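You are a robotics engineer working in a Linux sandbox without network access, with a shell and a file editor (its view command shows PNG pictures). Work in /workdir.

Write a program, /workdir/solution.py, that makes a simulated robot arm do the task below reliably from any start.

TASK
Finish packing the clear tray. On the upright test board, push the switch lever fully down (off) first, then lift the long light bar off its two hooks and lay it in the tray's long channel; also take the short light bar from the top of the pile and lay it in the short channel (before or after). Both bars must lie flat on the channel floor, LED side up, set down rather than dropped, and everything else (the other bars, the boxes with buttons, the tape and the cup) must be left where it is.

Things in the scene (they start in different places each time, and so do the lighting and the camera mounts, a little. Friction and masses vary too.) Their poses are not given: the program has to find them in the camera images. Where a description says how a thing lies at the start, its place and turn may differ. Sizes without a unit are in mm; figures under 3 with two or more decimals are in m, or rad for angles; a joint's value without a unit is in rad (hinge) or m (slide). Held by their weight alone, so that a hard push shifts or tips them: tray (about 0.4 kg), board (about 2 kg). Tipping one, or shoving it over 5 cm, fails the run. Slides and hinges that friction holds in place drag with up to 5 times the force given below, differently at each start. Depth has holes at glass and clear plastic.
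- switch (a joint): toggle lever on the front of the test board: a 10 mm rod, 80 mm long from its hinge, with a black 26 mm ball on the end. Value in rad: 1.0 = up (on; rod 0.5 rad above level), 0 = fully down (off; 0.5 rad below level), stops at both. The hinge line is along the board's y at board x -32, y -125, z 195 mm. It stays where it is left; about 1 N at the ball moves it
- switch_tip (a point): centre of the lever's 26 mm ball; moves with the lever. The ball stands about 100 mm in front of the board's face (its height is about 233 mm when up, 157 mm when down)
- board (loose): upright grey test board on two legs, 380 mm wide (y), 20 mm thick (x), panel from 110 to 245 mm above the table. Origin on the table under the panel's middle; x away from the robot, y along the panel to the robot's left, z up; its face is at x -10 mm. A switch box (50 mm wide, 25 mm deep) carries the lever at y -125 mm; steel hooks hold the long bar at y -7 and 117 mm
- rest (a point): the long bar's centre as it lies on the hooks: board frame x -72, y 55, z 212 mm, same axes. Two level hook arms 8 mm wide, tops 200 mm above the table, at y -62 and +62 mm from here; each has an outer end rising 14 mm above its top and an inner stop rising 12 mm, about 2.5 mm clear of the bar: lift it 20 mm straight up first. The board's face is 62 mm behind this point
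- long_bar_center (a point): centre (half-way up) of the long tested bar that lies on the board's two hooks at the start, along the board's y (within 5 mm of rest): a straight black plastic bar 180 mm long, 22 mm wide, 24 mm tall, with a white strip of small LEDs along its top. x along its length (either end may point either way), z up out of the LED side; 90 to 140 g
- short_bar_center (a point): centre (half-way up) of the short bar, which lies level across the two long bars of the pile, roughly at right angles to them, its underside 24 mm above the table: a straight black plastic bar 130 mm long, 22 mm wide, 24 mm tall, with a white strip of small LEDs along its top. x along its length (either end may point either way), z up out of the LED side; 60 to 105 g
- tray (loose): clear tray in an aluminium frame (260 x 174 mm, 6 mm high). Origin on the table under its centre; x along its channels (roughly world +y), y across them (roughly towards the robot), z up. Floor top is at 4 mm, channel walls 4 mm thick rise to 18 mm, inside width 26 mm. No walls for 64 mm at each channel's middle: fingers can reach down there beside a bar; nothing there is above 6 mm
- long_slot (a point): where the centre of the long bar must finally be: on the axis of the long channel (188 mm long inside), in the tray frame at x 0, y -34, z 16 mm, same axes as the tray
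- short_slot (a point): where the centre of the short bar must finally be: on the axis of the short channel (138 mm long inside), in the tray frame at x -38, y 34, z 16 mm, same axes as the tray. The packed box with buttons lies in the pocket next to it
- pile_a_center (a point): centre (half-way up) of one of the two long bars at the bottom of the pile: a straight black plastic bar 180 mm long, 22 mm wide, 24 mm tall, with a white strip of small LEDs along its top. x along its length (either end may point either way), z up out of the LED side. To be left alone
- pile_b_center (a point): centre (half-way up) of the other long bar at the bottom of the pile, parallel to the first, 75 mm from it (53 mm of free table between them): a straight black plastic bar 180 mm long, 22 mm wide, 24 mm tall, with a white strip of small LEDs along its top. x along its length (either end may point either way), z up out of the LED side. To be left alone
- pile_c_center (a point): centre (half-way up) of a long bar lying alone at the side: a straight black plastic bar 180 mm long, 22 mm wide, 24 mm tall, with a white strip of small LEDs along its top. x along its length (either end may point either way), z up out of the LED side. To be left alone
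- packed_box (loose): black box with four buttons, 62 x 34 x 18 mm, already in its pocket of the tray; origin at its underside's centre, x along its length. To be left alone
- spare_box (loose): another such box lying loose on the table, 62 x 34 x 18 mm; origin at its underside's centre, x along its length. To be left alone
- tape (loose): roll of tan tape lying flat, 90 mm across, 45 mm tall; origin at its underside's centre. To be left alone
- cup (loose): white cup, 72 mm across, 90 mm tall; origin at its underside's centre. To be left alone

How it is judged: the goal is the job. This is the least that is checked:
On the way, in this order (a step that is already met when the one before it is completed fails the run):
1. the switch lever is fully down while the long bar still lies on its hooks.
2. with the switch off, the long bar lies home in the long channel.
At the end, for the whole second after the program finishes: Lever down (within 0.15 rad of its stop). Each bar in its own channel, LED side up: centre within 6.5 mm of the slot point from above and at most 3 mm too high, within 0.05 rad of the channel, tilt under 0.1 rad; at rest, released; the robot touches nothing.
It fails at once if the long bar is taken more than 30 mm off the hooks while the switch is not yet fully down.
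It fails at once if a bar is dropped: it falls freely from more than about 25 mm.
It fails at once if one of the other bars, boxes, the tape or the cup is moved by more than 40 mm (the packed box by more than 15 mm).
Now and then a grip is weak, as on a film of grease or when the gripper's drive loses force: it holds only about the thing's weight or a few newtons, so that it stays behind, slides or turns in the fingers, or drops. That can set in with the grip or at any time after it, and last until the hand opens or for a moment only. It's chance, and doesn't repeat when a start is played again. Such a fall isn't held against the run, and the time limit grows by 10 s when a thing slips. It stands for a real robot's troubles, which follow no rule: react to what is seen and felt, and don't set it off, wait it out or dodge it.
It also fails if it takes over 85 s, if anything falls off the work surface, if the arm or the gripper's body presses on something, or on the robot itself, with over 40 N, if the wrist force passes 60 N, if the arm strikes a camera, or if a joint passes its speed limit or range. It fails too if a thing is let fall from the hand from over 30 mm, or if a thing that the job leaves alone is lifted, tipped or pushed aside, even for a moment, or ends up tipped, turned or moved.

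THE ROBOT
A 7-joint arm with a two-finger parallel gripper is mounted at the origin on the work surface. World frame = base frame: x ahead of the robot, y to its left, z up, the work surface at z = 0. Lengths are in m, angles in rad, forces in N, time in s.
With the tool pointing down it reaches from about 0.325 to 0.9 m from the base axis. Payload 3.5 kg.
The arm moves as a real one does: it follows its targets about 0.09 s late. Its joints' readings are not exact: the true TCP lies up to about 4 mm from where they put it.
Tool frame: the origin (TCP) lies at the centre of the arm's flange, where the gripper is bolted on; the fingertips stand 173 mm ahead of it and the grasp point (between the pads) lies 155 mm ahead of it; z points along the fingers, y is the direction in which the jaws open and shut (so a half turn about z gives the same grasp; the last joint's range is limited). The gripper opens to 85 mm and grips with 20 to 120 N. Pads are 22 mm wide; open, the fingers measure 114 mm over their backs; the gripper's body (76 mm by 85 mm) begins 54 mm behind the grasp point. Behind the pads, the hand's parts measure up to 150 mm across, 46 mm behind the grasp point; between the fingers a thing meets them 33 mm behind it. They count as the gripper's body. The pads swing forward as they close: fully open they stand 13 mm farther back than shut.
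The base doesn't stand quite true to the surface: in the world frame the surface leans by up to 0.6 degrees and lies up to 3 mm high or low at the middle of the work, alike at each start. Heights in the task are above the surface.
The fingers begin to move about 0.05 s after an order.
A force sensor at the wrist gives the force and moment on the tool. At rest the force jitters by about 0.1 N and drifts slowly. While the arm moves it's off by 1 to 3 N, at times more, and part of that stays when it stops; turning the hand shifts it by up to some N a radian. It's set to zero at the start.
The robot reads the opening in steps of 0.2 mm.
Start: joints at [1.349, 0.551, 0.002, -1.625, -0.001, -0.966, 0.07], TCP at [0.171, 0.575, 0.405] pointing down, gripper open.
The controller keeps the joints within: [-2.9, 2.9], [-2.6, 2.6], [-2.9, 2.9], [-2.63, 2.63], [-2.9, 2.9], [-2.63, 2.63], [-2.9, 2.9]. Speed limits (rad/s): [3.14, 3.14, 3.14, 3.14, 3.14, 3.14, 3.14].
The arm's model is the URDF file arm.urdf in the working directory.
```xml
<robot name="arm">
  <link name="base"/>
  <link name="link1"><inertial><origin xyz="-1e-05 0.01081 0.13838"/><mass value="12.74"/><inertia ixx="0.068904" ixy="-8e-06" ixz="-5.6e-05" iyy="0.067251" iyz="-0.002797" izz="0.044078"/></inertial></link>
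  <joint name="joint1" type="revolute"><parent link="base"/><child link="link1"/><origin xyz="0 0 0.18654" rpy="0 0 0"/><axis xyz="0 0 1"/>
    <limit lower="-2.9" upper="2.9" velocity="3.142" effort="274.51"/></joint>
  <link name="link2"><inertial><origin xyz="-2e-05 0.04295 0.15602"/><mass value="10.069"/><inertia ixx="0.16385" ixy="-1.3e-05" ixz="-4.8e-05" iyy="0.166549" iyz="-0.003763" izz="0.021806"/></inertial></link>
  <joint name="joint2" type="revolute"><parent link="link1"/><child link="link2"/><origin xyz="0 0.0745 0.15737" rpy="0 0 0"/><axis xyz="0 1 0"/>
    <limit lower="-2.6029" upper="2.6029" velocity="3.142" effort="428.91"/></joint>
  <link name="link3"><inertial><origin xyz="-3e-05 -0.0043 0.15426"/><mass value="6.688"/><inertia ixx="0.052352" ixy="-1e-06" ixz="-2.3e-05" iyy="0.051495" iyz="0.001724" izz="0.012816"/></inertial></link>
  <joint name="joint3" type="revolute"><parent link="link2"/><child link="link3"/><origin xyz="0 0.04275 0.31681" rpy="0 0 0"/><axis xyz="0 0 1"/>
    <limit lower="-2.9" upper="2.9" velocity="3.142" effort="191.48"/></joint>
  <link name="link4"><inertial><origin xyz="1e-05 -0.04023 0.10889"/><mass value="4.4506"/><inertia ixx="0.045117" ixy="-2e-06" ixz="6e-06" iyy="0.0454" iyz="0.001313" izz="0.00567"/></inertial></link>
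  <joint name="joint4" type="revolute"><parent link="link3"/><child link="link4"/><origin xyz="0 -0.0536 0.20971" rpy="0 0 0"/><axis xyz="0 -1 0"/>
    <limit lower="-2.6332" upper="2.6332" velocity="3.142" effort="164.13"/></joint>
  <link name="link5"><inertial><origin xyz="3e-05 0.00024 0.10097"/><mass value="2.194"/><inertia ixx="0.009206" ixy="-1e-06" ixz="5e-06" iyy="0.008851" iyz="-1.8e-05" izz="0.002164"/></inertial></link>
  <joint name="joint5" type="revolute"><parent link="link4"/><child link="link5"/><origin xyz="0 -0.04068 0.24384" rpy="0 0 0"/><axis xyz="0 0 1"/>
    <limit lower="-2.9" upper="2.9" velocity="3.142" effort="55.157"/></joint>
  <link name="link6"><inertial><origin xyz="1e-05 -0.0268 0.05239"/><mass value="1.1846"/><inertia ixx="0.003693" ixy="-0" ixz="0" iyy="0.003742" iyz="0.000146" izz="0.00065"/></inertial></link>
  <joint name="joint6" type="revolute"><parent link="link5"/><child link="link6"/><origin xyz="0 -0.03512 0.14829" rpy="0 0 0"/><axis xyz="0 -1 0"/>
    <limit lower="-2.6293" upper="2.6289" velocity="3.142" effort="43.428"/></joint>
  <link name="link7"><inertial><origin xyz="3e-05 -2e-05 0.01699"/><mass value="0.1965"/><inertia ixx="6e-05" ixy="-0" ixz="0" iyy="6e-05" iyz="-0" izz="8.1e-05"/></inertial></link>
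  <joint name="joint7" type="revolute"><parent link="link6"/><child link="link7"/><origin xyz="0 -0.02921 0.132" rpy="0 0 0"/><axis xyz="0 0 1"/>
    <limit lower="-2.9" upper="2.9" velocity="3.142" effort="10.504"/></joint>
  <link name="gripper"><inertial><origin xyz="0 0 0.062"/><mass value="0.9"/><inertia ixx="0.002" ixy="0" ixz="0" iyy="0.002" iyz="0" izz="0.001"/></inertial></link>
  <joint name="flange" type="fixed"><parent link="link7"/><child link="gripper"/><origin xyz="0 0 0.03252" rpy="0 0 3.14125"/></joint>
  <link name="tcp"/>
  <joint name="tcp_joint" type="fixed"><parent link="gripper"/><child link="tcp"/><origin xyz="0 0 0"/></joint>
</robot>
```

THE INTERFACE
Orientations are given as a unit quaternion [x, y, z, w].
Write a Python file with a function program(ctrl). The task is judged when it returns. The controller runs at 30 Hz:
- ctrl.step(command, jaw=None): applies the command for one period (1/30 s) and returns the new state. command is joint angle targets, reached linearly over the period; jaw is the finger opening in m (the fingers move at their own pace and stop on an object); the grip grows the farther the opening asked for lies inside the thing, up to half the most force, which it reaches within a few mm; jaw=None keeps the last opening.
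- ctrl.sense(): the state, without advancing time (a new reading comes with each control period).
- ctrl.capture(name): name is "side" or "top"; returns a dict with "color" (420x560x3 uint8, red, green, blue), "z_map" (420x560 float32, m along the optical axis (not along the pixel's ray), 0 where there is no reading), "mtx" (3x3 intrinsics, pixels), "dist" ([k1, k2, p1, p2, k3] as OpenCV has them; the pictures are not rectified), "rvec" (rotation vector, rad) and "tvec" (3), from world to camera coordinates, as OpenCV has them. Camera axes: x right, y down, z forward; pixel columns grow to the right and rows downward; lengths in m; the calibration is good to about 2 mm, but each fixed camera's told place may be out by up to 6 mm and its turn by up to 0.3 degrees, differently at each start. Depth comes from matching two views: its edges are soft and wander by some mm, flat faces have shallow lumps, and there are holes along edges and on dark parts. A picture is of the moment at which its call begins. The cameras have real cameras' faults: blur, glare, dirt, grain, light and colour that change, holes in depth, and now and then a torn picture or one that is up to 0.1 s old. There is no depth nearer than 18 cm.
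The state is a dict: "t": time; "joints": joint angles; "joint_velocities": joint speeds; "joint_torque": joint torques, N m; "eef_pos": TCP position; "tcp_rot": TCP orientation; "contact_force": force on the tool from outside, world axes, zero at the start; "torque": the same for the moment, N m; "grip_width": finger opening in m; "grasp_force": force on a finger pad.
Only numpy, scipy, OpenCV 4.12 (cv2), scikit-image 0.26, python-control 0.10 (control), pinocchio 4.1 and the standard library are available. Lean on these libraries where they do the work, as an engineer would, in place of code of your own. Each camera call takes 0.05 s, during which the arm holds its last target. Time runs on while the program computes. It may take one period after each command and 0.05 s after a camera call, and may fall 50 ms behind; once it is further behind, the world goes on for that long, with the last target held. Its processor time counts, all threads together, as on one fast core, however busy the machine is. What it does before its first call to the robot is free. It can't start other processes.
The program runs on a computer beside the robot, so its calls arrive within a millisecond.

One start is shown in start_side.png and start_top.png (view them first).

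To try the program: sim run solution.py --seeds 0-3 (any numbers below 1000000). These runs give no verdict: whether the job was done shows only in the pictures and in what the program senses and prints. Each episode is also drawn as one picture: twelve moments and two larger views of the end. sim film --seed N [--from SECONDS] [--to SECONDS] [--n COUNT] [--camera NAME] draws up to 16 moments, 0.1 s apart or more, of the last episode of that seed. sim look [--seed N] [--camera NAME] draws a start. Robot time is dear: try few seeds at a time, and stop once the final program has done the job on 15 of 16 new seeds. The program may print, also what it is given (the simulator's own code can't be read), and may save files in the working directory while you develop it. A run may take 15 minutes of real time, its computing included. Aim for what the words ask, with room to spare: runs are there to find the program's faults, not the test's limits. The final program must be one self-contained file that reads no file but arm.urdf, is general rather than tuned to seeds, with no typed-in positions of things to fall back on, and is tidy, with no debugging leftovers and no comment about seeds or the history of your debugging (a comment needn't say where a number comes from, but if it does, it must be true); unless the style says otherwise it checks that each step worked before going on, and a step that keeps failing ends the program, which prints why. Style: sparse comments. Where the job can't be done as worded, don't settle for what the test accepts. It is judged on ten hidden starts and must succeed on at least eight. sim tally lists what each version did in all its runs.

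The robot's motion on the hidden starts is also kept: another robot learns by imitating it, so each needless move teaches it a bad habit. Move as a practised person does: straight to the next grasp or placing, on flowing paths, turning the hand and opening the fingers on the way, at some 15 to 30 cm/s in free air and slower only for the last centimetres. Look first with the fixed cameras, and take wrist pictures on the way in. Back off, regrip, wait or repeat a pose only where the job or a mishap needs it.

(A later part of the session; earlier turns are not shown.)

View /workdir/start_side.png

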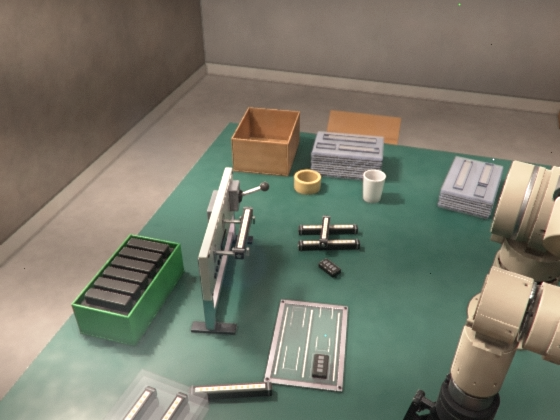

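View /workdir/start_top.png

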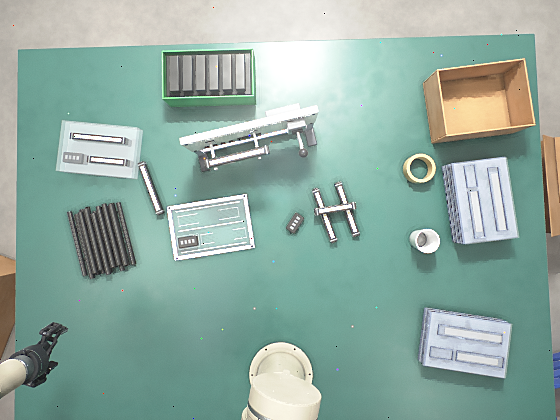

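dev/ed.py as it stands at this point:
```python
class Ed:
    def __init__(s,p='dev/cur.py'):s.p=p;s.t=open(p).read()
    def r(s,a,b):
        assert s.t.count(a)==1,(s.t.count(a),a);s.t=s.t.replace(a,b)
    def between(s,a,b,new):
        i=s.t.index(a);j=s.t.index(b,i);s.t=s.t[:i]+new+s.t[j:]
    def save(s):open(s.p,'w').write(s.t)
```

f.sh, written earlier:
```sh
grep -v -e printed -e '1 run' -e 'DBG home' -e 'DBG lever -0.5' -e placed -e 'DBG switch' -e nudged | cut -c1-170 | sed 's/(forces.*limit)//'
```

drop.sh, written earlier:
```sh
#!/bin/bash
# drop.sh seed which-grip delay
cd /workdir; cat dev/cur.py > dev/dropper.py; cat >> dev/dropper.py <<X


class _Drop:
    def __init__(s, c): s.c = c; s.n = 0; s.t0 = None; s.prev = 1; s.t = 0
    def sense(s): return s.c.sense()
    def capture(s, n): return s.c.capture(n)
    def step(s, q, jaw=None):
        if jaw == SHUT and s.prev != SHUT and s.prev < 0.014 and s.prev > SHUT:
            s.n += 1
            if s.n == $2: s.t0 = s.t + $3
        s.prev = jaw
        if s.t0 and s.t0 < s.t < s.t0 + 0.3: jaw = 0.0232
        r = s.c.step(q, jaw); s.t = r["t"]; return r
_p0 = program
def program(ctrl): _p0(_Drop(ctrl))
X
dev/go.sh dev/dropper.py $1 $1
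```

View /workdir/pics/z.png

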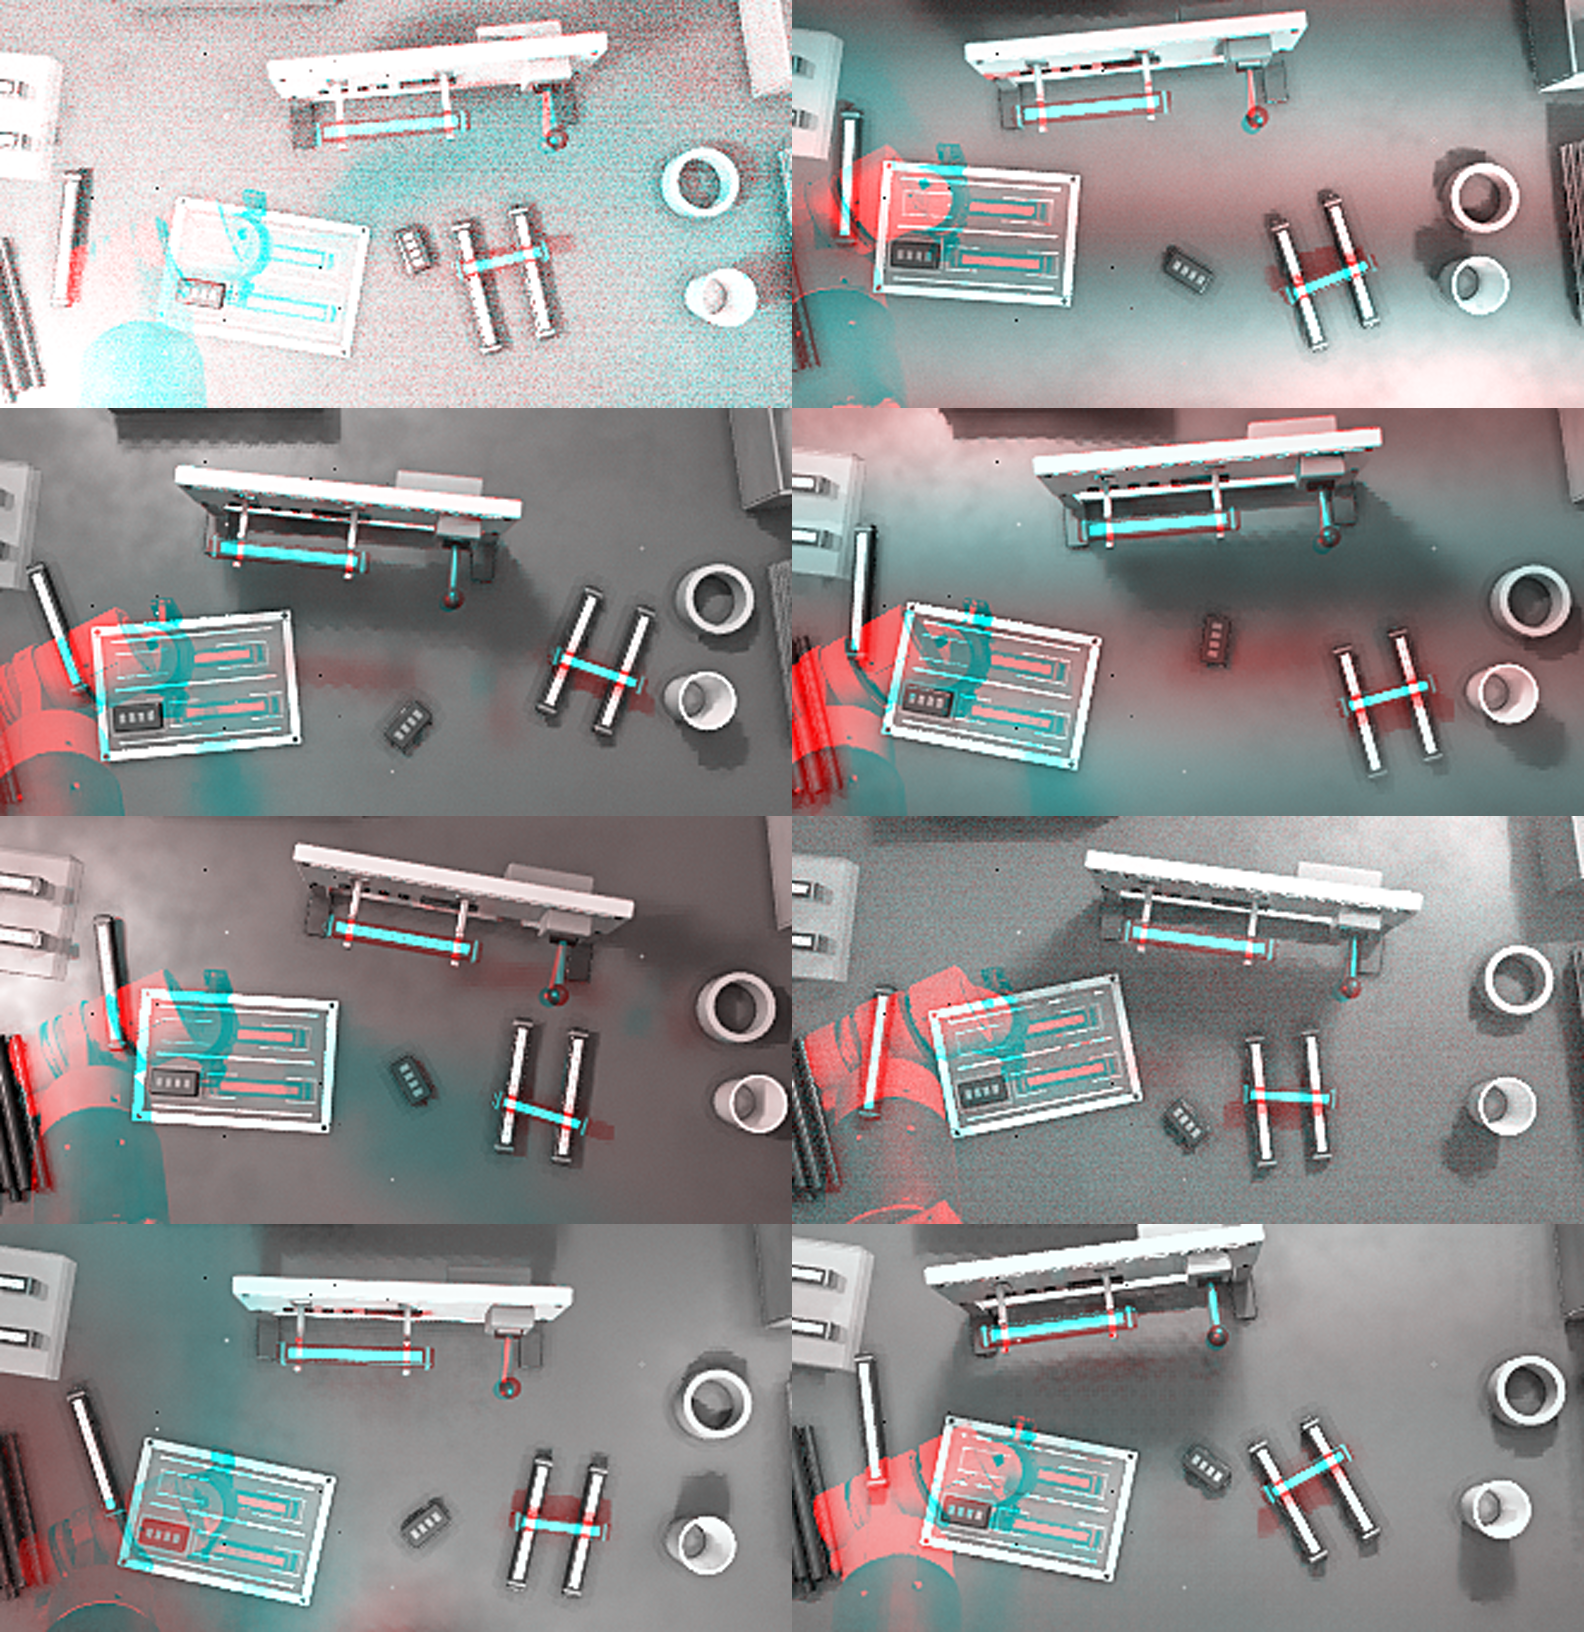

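```bash
cd /workdir; python - <<'E'
import sys;sys.path.insert(0,'dev')
from ed import Ed
for p in('dev/cur.py','solution.py'):
    e=Ed(p)
    e.r('''        turn = cv2.getRotationMatrix2D((reach, reach), -np.degrees(yaw), 1)
        scores = cv2.filter2D(evidence, -1, cv2.warpAffine(pattern, turn, pattern.shape), borderType=cv2.BORDER_CONSTANT)
''','''        turned = cv2.warpAffine(pattern, cv2.getRotationMatrix2D((reach, reach), -np.degrees(yaw), 1), pattern.shape)
        scores = cv2.filter2D(evidence, -1, turned, borderType=cv2.BORDER_CONSTANT)
''')
    e.r("pose((0, 0, 0), (0, 0, -np.pi / 2)) @ pose(-REST)","flat_pose(0, 0, 0, -np.pi / 2) @ pose(-REST)")
    e.r('''        for name, pose_ in poses.items():
            back = inv(pose_)''','''        for name, where in poses.items():
            back = inv(where)''')
    e.r("    for thing in (SHORT, LONG):\n        if sum(len(s.marks) for s in sightings[thing]) < 10:\n            raise Failure(f\"no LED strip shows on the {thing.name}\")","    for bar in (SHORT, LONG):\n        if sum(len(s.marks) for s in sightings[bar]) < 10:\n            raise Failure(f\"no LED strip shows on the {bar.name}\")")
    e.save()
E
dev/drop.sh 37 2 1.0 | sh dev/f.sh; sim run solution.py --seeds 100-103
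```

```text
seed 37: ran (44.71 s, 0.88 s of it while the program computed)
  peaks : {'wrist_N': 13.27, 'joint_speed': 0.69}
    DBG grip 0.020592 59.06958997249603 8.7833 [ 0.  0. -3.]
    DBG seen [-0.18 -3.86  0.24] [ 0.   12.84 -5.89] 11.1833
    DBG grip 0.020592 59.6111136674881 15.9833 [-0.  0. -3.]
    long bar: it slipped out of the fingers 17.4833
    the long bar has fallen over: turning it
    DBG grip 0.022671999999999998 57.26940728025511 24.45 [-0.  0.  4.]
    DBG edge False -1 -0.0026117170755972884 30.2167
    DBG grip 0.020592 58.625335693359375 38.4417 [-0. -0. -3.]
    DBG seen [0.39 0.25 1.91] [0.   8.74 1.99] 40.975
    DBG final [array([1.15, 2.16, 0.22]), array([-0.5 , -0.31,  0.24])] -0.5
    done: the switch is off and both bars are in the tray
seed 37 drawn, picture: /workdir/pics/film_43_37.png
seed 100: ran (21.43 s, 0.23 s of it while the program computed)
  peaks (forces smoothed over 0.04 s; joint_speed as a share of its limit): {'wrist_N': 15.84, 'joint_speed': 0.57}
  printed:
    done: the switch is off and both bars are in the tray
seed 101: ran (22.0 s, 0.23 s of it while the program computed)
  peaks (forces smoothed over 0.04 s; joint_speed as a share of its limit): {'wrist_N': 11.75, 'joint_speed': 0.51}
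  printed:
    done: the switch is off and both bars are in the tray
seed 102: ran (21.87 s, 0.24 s of it while the program computed)
  peaks (forces smoothed over 0.04 s; joint_speed as a share of its limit): {'wrist_N': 15.55, 'joint_speed': 0.39}
  printed:
    done: the switch is off and both bars are in the tray
seed 103: ran (22.62 s, 0.23 s of it while the program computed)
  peaks (forces smoothed over 0.04 s; joint_speed as a share of its limit): {'wrist_N': 12.96, 'joint_speed': 0.55}
  printed:
    done: the switch is off and both bars are in the tray
seed 100 drawn, picture: /workdir/pics/film_47_100.png
seed 101 drawn, picture: /workdir/pics/film_47_101.png
seed 102 drawn, picture: /workdir/pics/film_47_102.png
seed 103 drawn, picture: /workdir/pics/film_47_103.png
4 run
```

```bash
cd /workdir; for r in 104-107 108-111 112-115; do sim run solution.py --seeds $r | grep -v -e printed -e drawn | sed 's/(forces.*limit)//'; done; python - <<'E'
import cv2,glob,numpy as np
I=[cv2.imread(glob.glob(f'pics/film_*_{s}.png')[0]) for s in range(100,116)]
for h in(0,1):
    T=[]
    for im in I[h*8:h*8+8]:
        b=im[675:];T.append(np.hstack([cv2.resize(b[110:340,110:500],None,fx=1.3,fy=1.3,interpolation=cv2.INTER_CUBIC),cv2.resize(b[150:380,770:1030],None,fx=1.3,fy=1.3,interpolation=cv2.INTER_CUBIC)]))
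    cv2.imwrite(f'pics/end{h}.png',np.vstack([np.hstack(T[i:i+2]) for i in range(0,8,2)]))
E
```

View /workdir/pics/end0.png

View /workdir/pics/end1.png

```text
seed 104: ran (21.54 s, 0.21 s of it while the program computed)
  peaks : {'wrist_N': 10.27, 'joint_speed': 0.5}
    done: the switch is off and both bars are in the tray
seed 105: ran (20.82 s, 0.25 s of it while the program computed)
  peaks : {'wrist_N': 16.9, 'joint_speed': 0.39}
    done: the switch is off and both bars are in the tray
seed 106: ran (21.18 s, 0.22 s of it while the program computed)
  peaks : {'wrist_N': 15.35, 'joint_speed': 0.38}
    done: the switch is off and both bars are in the tray
seed 107: ran (21.48 s, 0.22 s of it while the program computed)
  peaks : {'wrist_N': 11.31, 'joint_speed': 0.56}
    done: the switch is off and both bars are in the tray
4 run
seed 108: ran (21.52 s, 0.25 s of it while the program computed)
  peaks : {'wrist_N': 18.59, 'joint_speed': 0.55}
    done: the switch is off and both bars are in the tray
seed 109: ran (22.64 s, 0.24 s of it while the program computed)
  peaks : {'wrist_N': 13.67, 'joint_speed': 0.55}
    weak grip on the long bar: gripping again
    done: the switch is off and both bars are in the tray
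seed 110: ran (22.47 s, 0.24 s of it while the program computed)
  peaks : {'wrist_N': 17.7, 'joint_speed': 0.57}
    done: the switch is off and both bars are in the tray
seed 111: ran (22.42 s, 0.25 s of it while the program computed)
  peaks : {'wrist_N': 12.73, 'joint_speed': 0.49}
    done: the switch is off and both bars are in the tray
4 run
seed 112: ran (21.45 s, 0.22 s of it while the program computed)
  peaks : {'wrist_N': 16.45, 'joint_speed': 0.33}
    done: the switch is off and both bars are in the tray
seed 113: ran (21.71 s, 0.24 s of it while the program computed)
  peaks : {'wrist_N': 14.79, 'joint_speed': 0.57}
    done: the switch is off and both bars are in the tray
seed 114: ran (22.77 s, 0.24 s of it while the program computed)
  peaks : {'wrist_N': 14.4, 'joint_speed': 0.57}
    weak grip on the long bar: gripping again
    done: the switch is off and both bars are in the tray
seed 115: ran (22.04 s, 0.24 s of it while the program computed)
  peaks : {'wrist_N': 18.09, 'joint_speed': 0.47}
    done: the switch is off and both bars are in the tray
4 run
```

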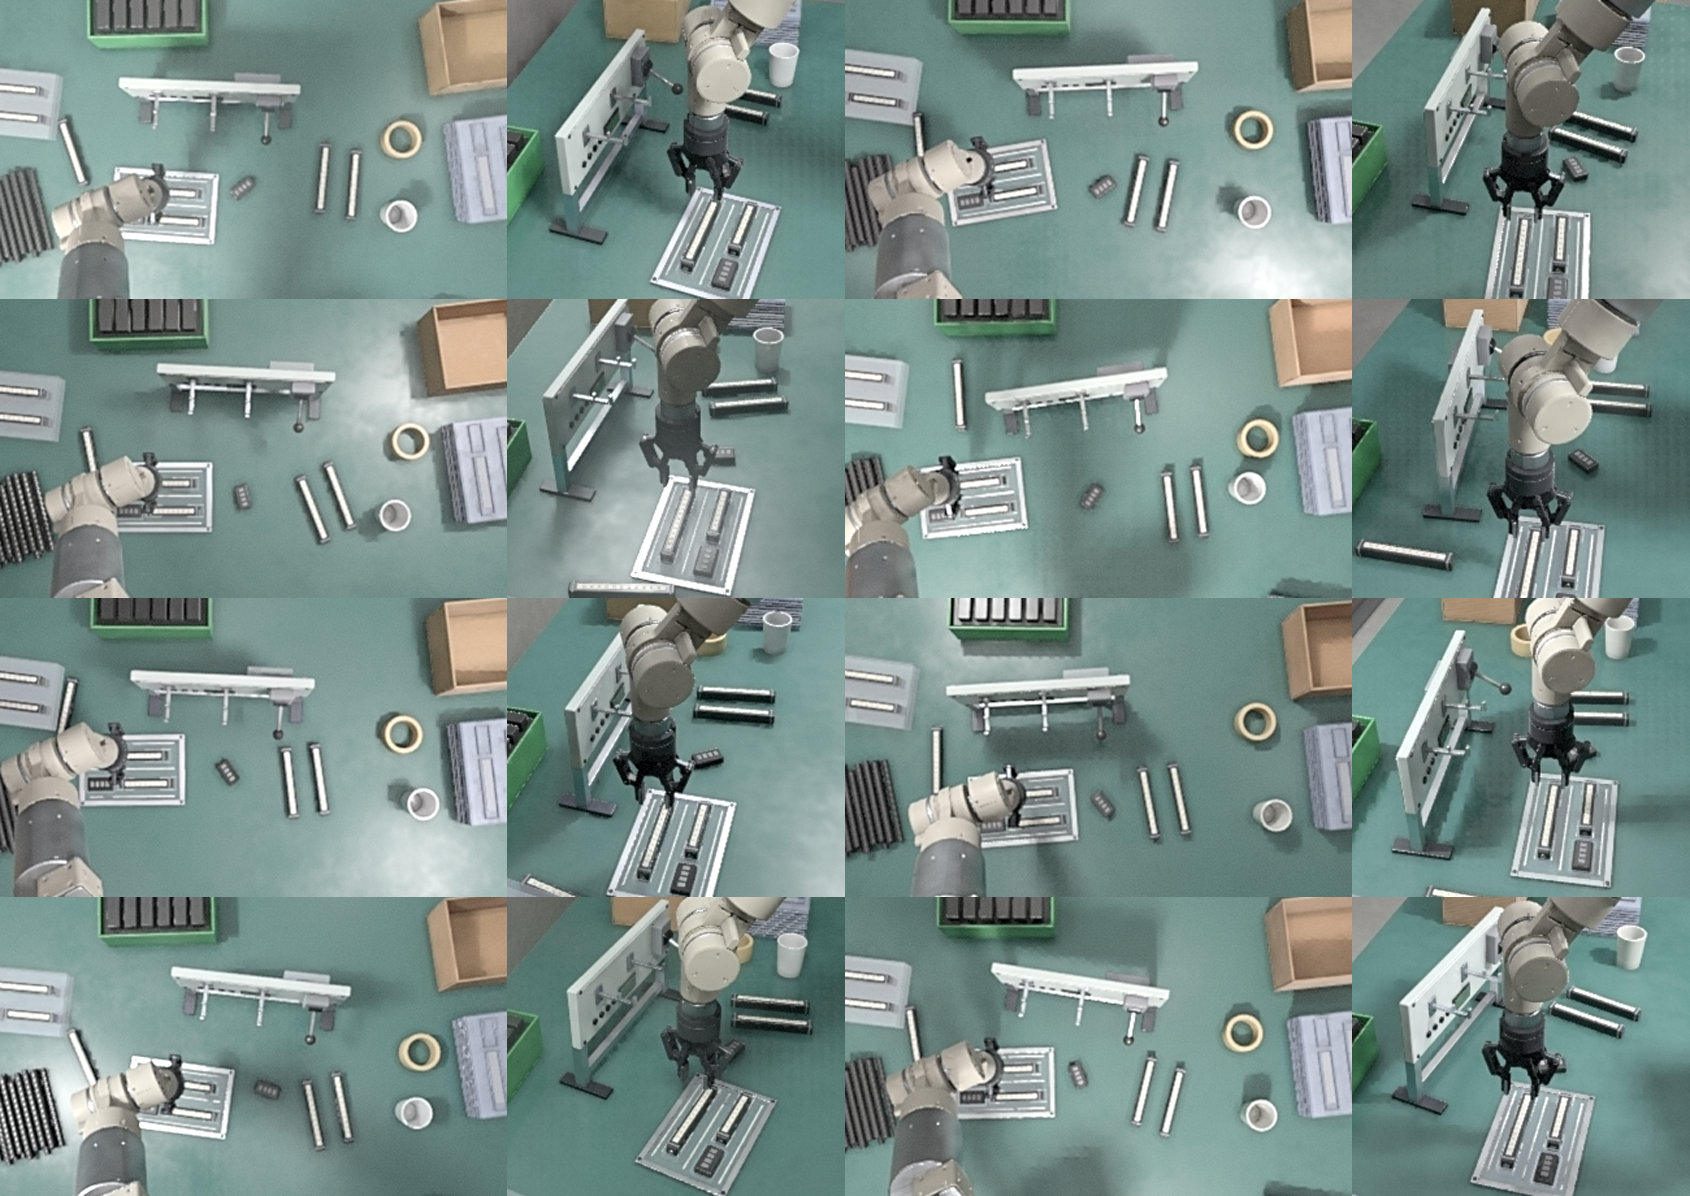

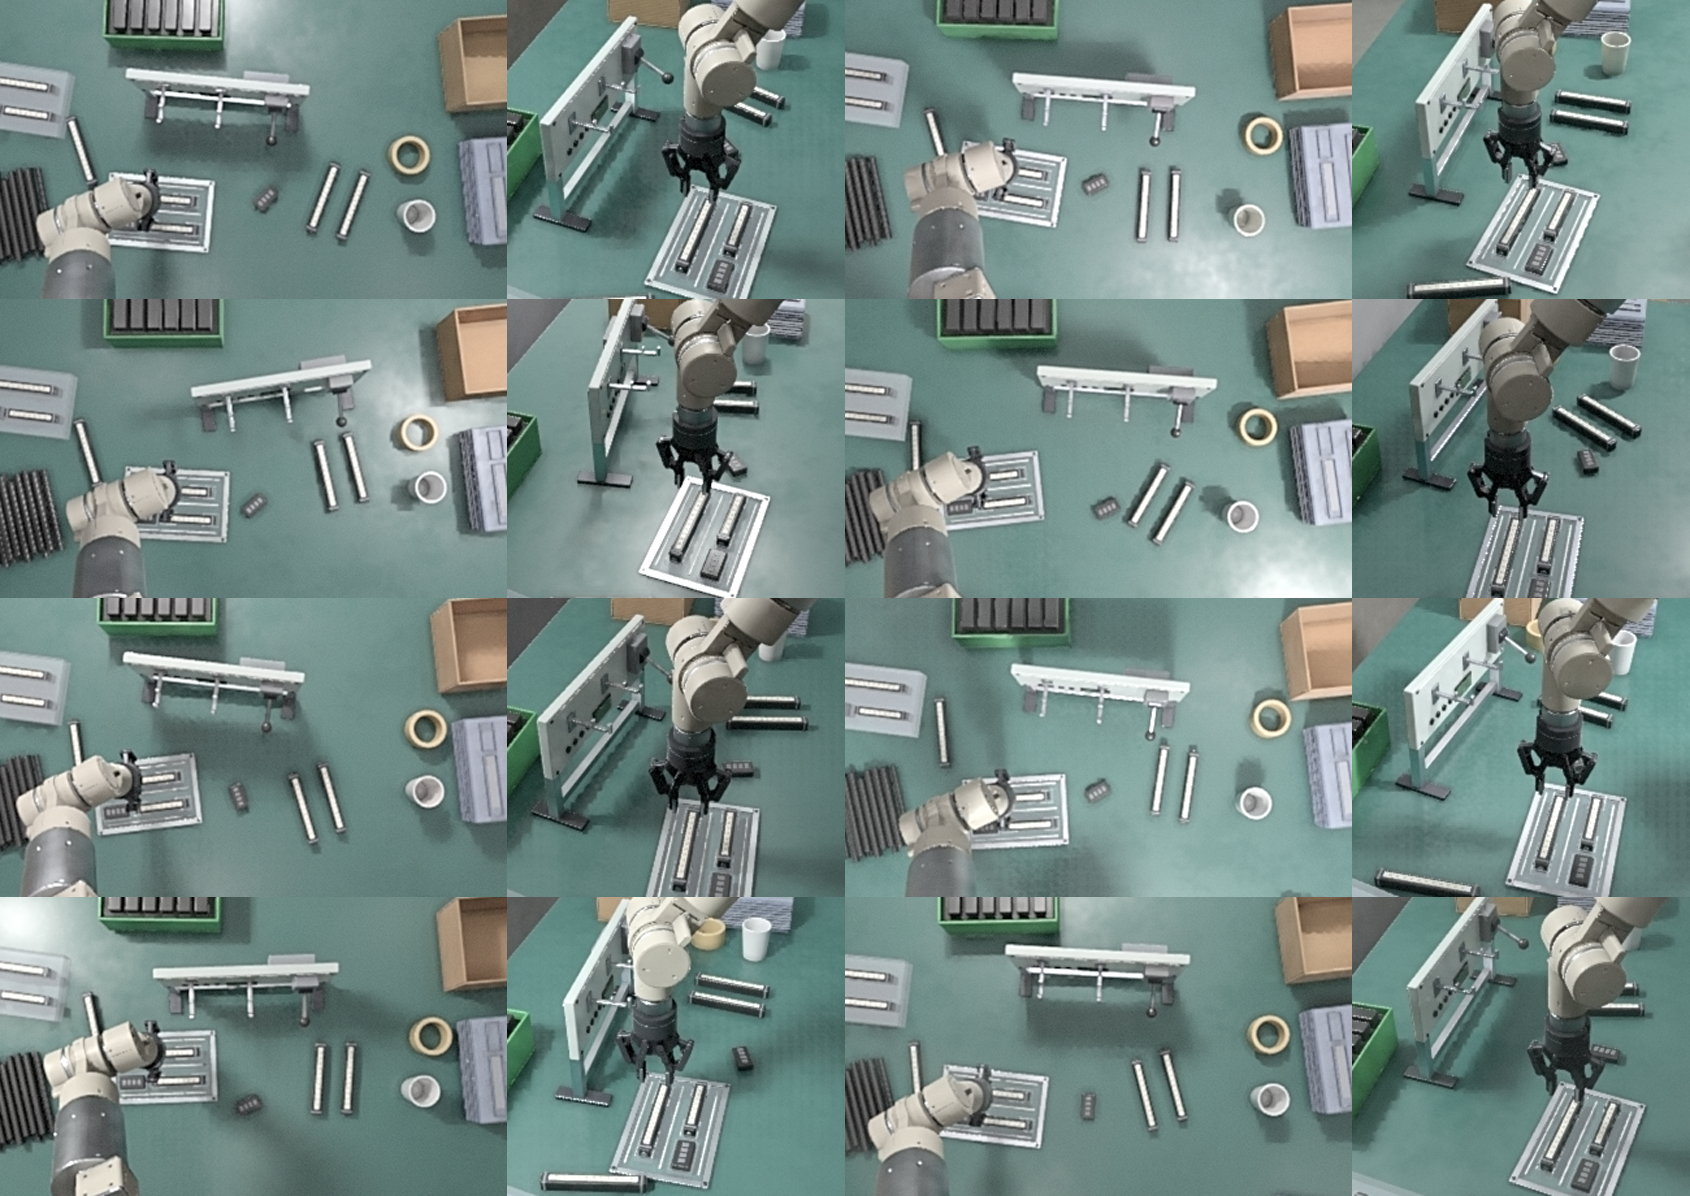

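```bash
cd /workdir; sim tally | tail -40; grep -n 'print\|open(\|#' solution.py | grep -v -- '-----'; wc -l solution.py
```

```text
versions 1-10: 32 runs
version 11, dev/logged.py: 1 runs, on seeds 33; peak wrist force 11 N, highest fall 44 mm, largest shift of a thing to be left alone 0 mm
version 12, dev/logged.py: 1 runs, on seeds 30; peak wrist force 13 N, highest fall 172 mm, largest shift of a thing to be left alone 0 mm
version 13, dev/logged.py: 1 runs, on seeds 33; peak wrist force 16 N, highest fall 36 mm, largest shift of a thing to be left alone 3 mm
version 14, dev/logged.py: 1 runs, on seeds 34; peak wrist force 15 N, highest fall 104 mm, largest shift of a thing to be left alone 2 mm
version 15, dev/logged.py: 1 runs, on seeds 33; peak wrist force 11 N, highest fall 36 mm, largest shift of a thing to be left alone 0 mm
version 16, dev/logged.py: 1 runs, on seeds 34; peak wrist force 14 N, highest fall 116 mm, largest shift of a thing to be left alone 0 mm
version 17, dev/logged.py: 1 runs, on seeds 34; peak wrist force 14 N, highest fall 116 mm, largest shift of a thing to be left alone 0 mm
version 18, dev/logged.py: 1 runs, on seeds 35; peak wrist force 15 N, highest fall 154 mm, largest shift of a thing to be left alone 0 mm
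version 19, dev/logged.py: 1 runs, on seeds 36; peak wrist force 10 N, highest fall 0 mm, largest shift of a thing to be left alone 0 mm
version 20, dev/logged.py: 1 runs, on seeds 34; peak wrist force 24 N, highest fall 113 mm, largest shift of a thing to be left alone 1 mm
version 21, dev/logged.py: 1 runs, on seeds 37; peak wrist force 13 N, highest fall 186 mm, largest shift of a thing to be left alone 0 mm
version 22, solution.py as it stands: 16 runs, on seeds 100-115; peak wrist force 19 N, highest fall 0 mm, largest shift of a thing to be left alone 0 mm
244:# A mark is a row (x, y, z, nx, ny, width, span) in a thing's frame: a bright line of that width
245:# across the direction n, or for width 0 an edge that darkens along n, averaged over +-span.
279:        # Only an edge's first drop counts: a bright end cap lies just beyond the strip's end.
622:        # Turning counts as a fourth direction of travel, so that the same limits keep it smooth.
678:GRIP_DEPTH, SHALLOW_DEPTH = 0.015, 0.008  # of the fingertips below the bar's top
680:ON_SIDE_WIDTH = 0.0213  # a firm grip reads wider than this across a bar's 24 mm height
683:HIGH = 0.15  # divides places on the board from places on the table
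727:        print("the tray has moved")
781:            # Running a little ahead of the rolling ball makes friction help the lever, not jam it.
807:            print("the lever is not down: pressing it again")
851:            # The pads swing down as they close.
881:            print(f"weak grip on the {bar.name}: gripping again")
898:                print(f"the {bar.name} is hard to see in the hand")
903:            # The jaws centre the bar, so an offset across it is the hand's own.
909:                print(f"the {bar.name} has shifted in the fingers: realigning")
920:                print(f"the {bar.name} met the channel's rim: trying again")
984:        # With the jaws barely open, the upper finger draws the bar over as the hand backs away.
998:                        print(f"the {bar.name} has fallen over: turning it")
1008:                print(f"{bar.name}: {mishap}")
1032:        print("done: the switch is off and both bars are in the tray")
1034:        print(f"stopped: {failure}")
1034 solution.py
```

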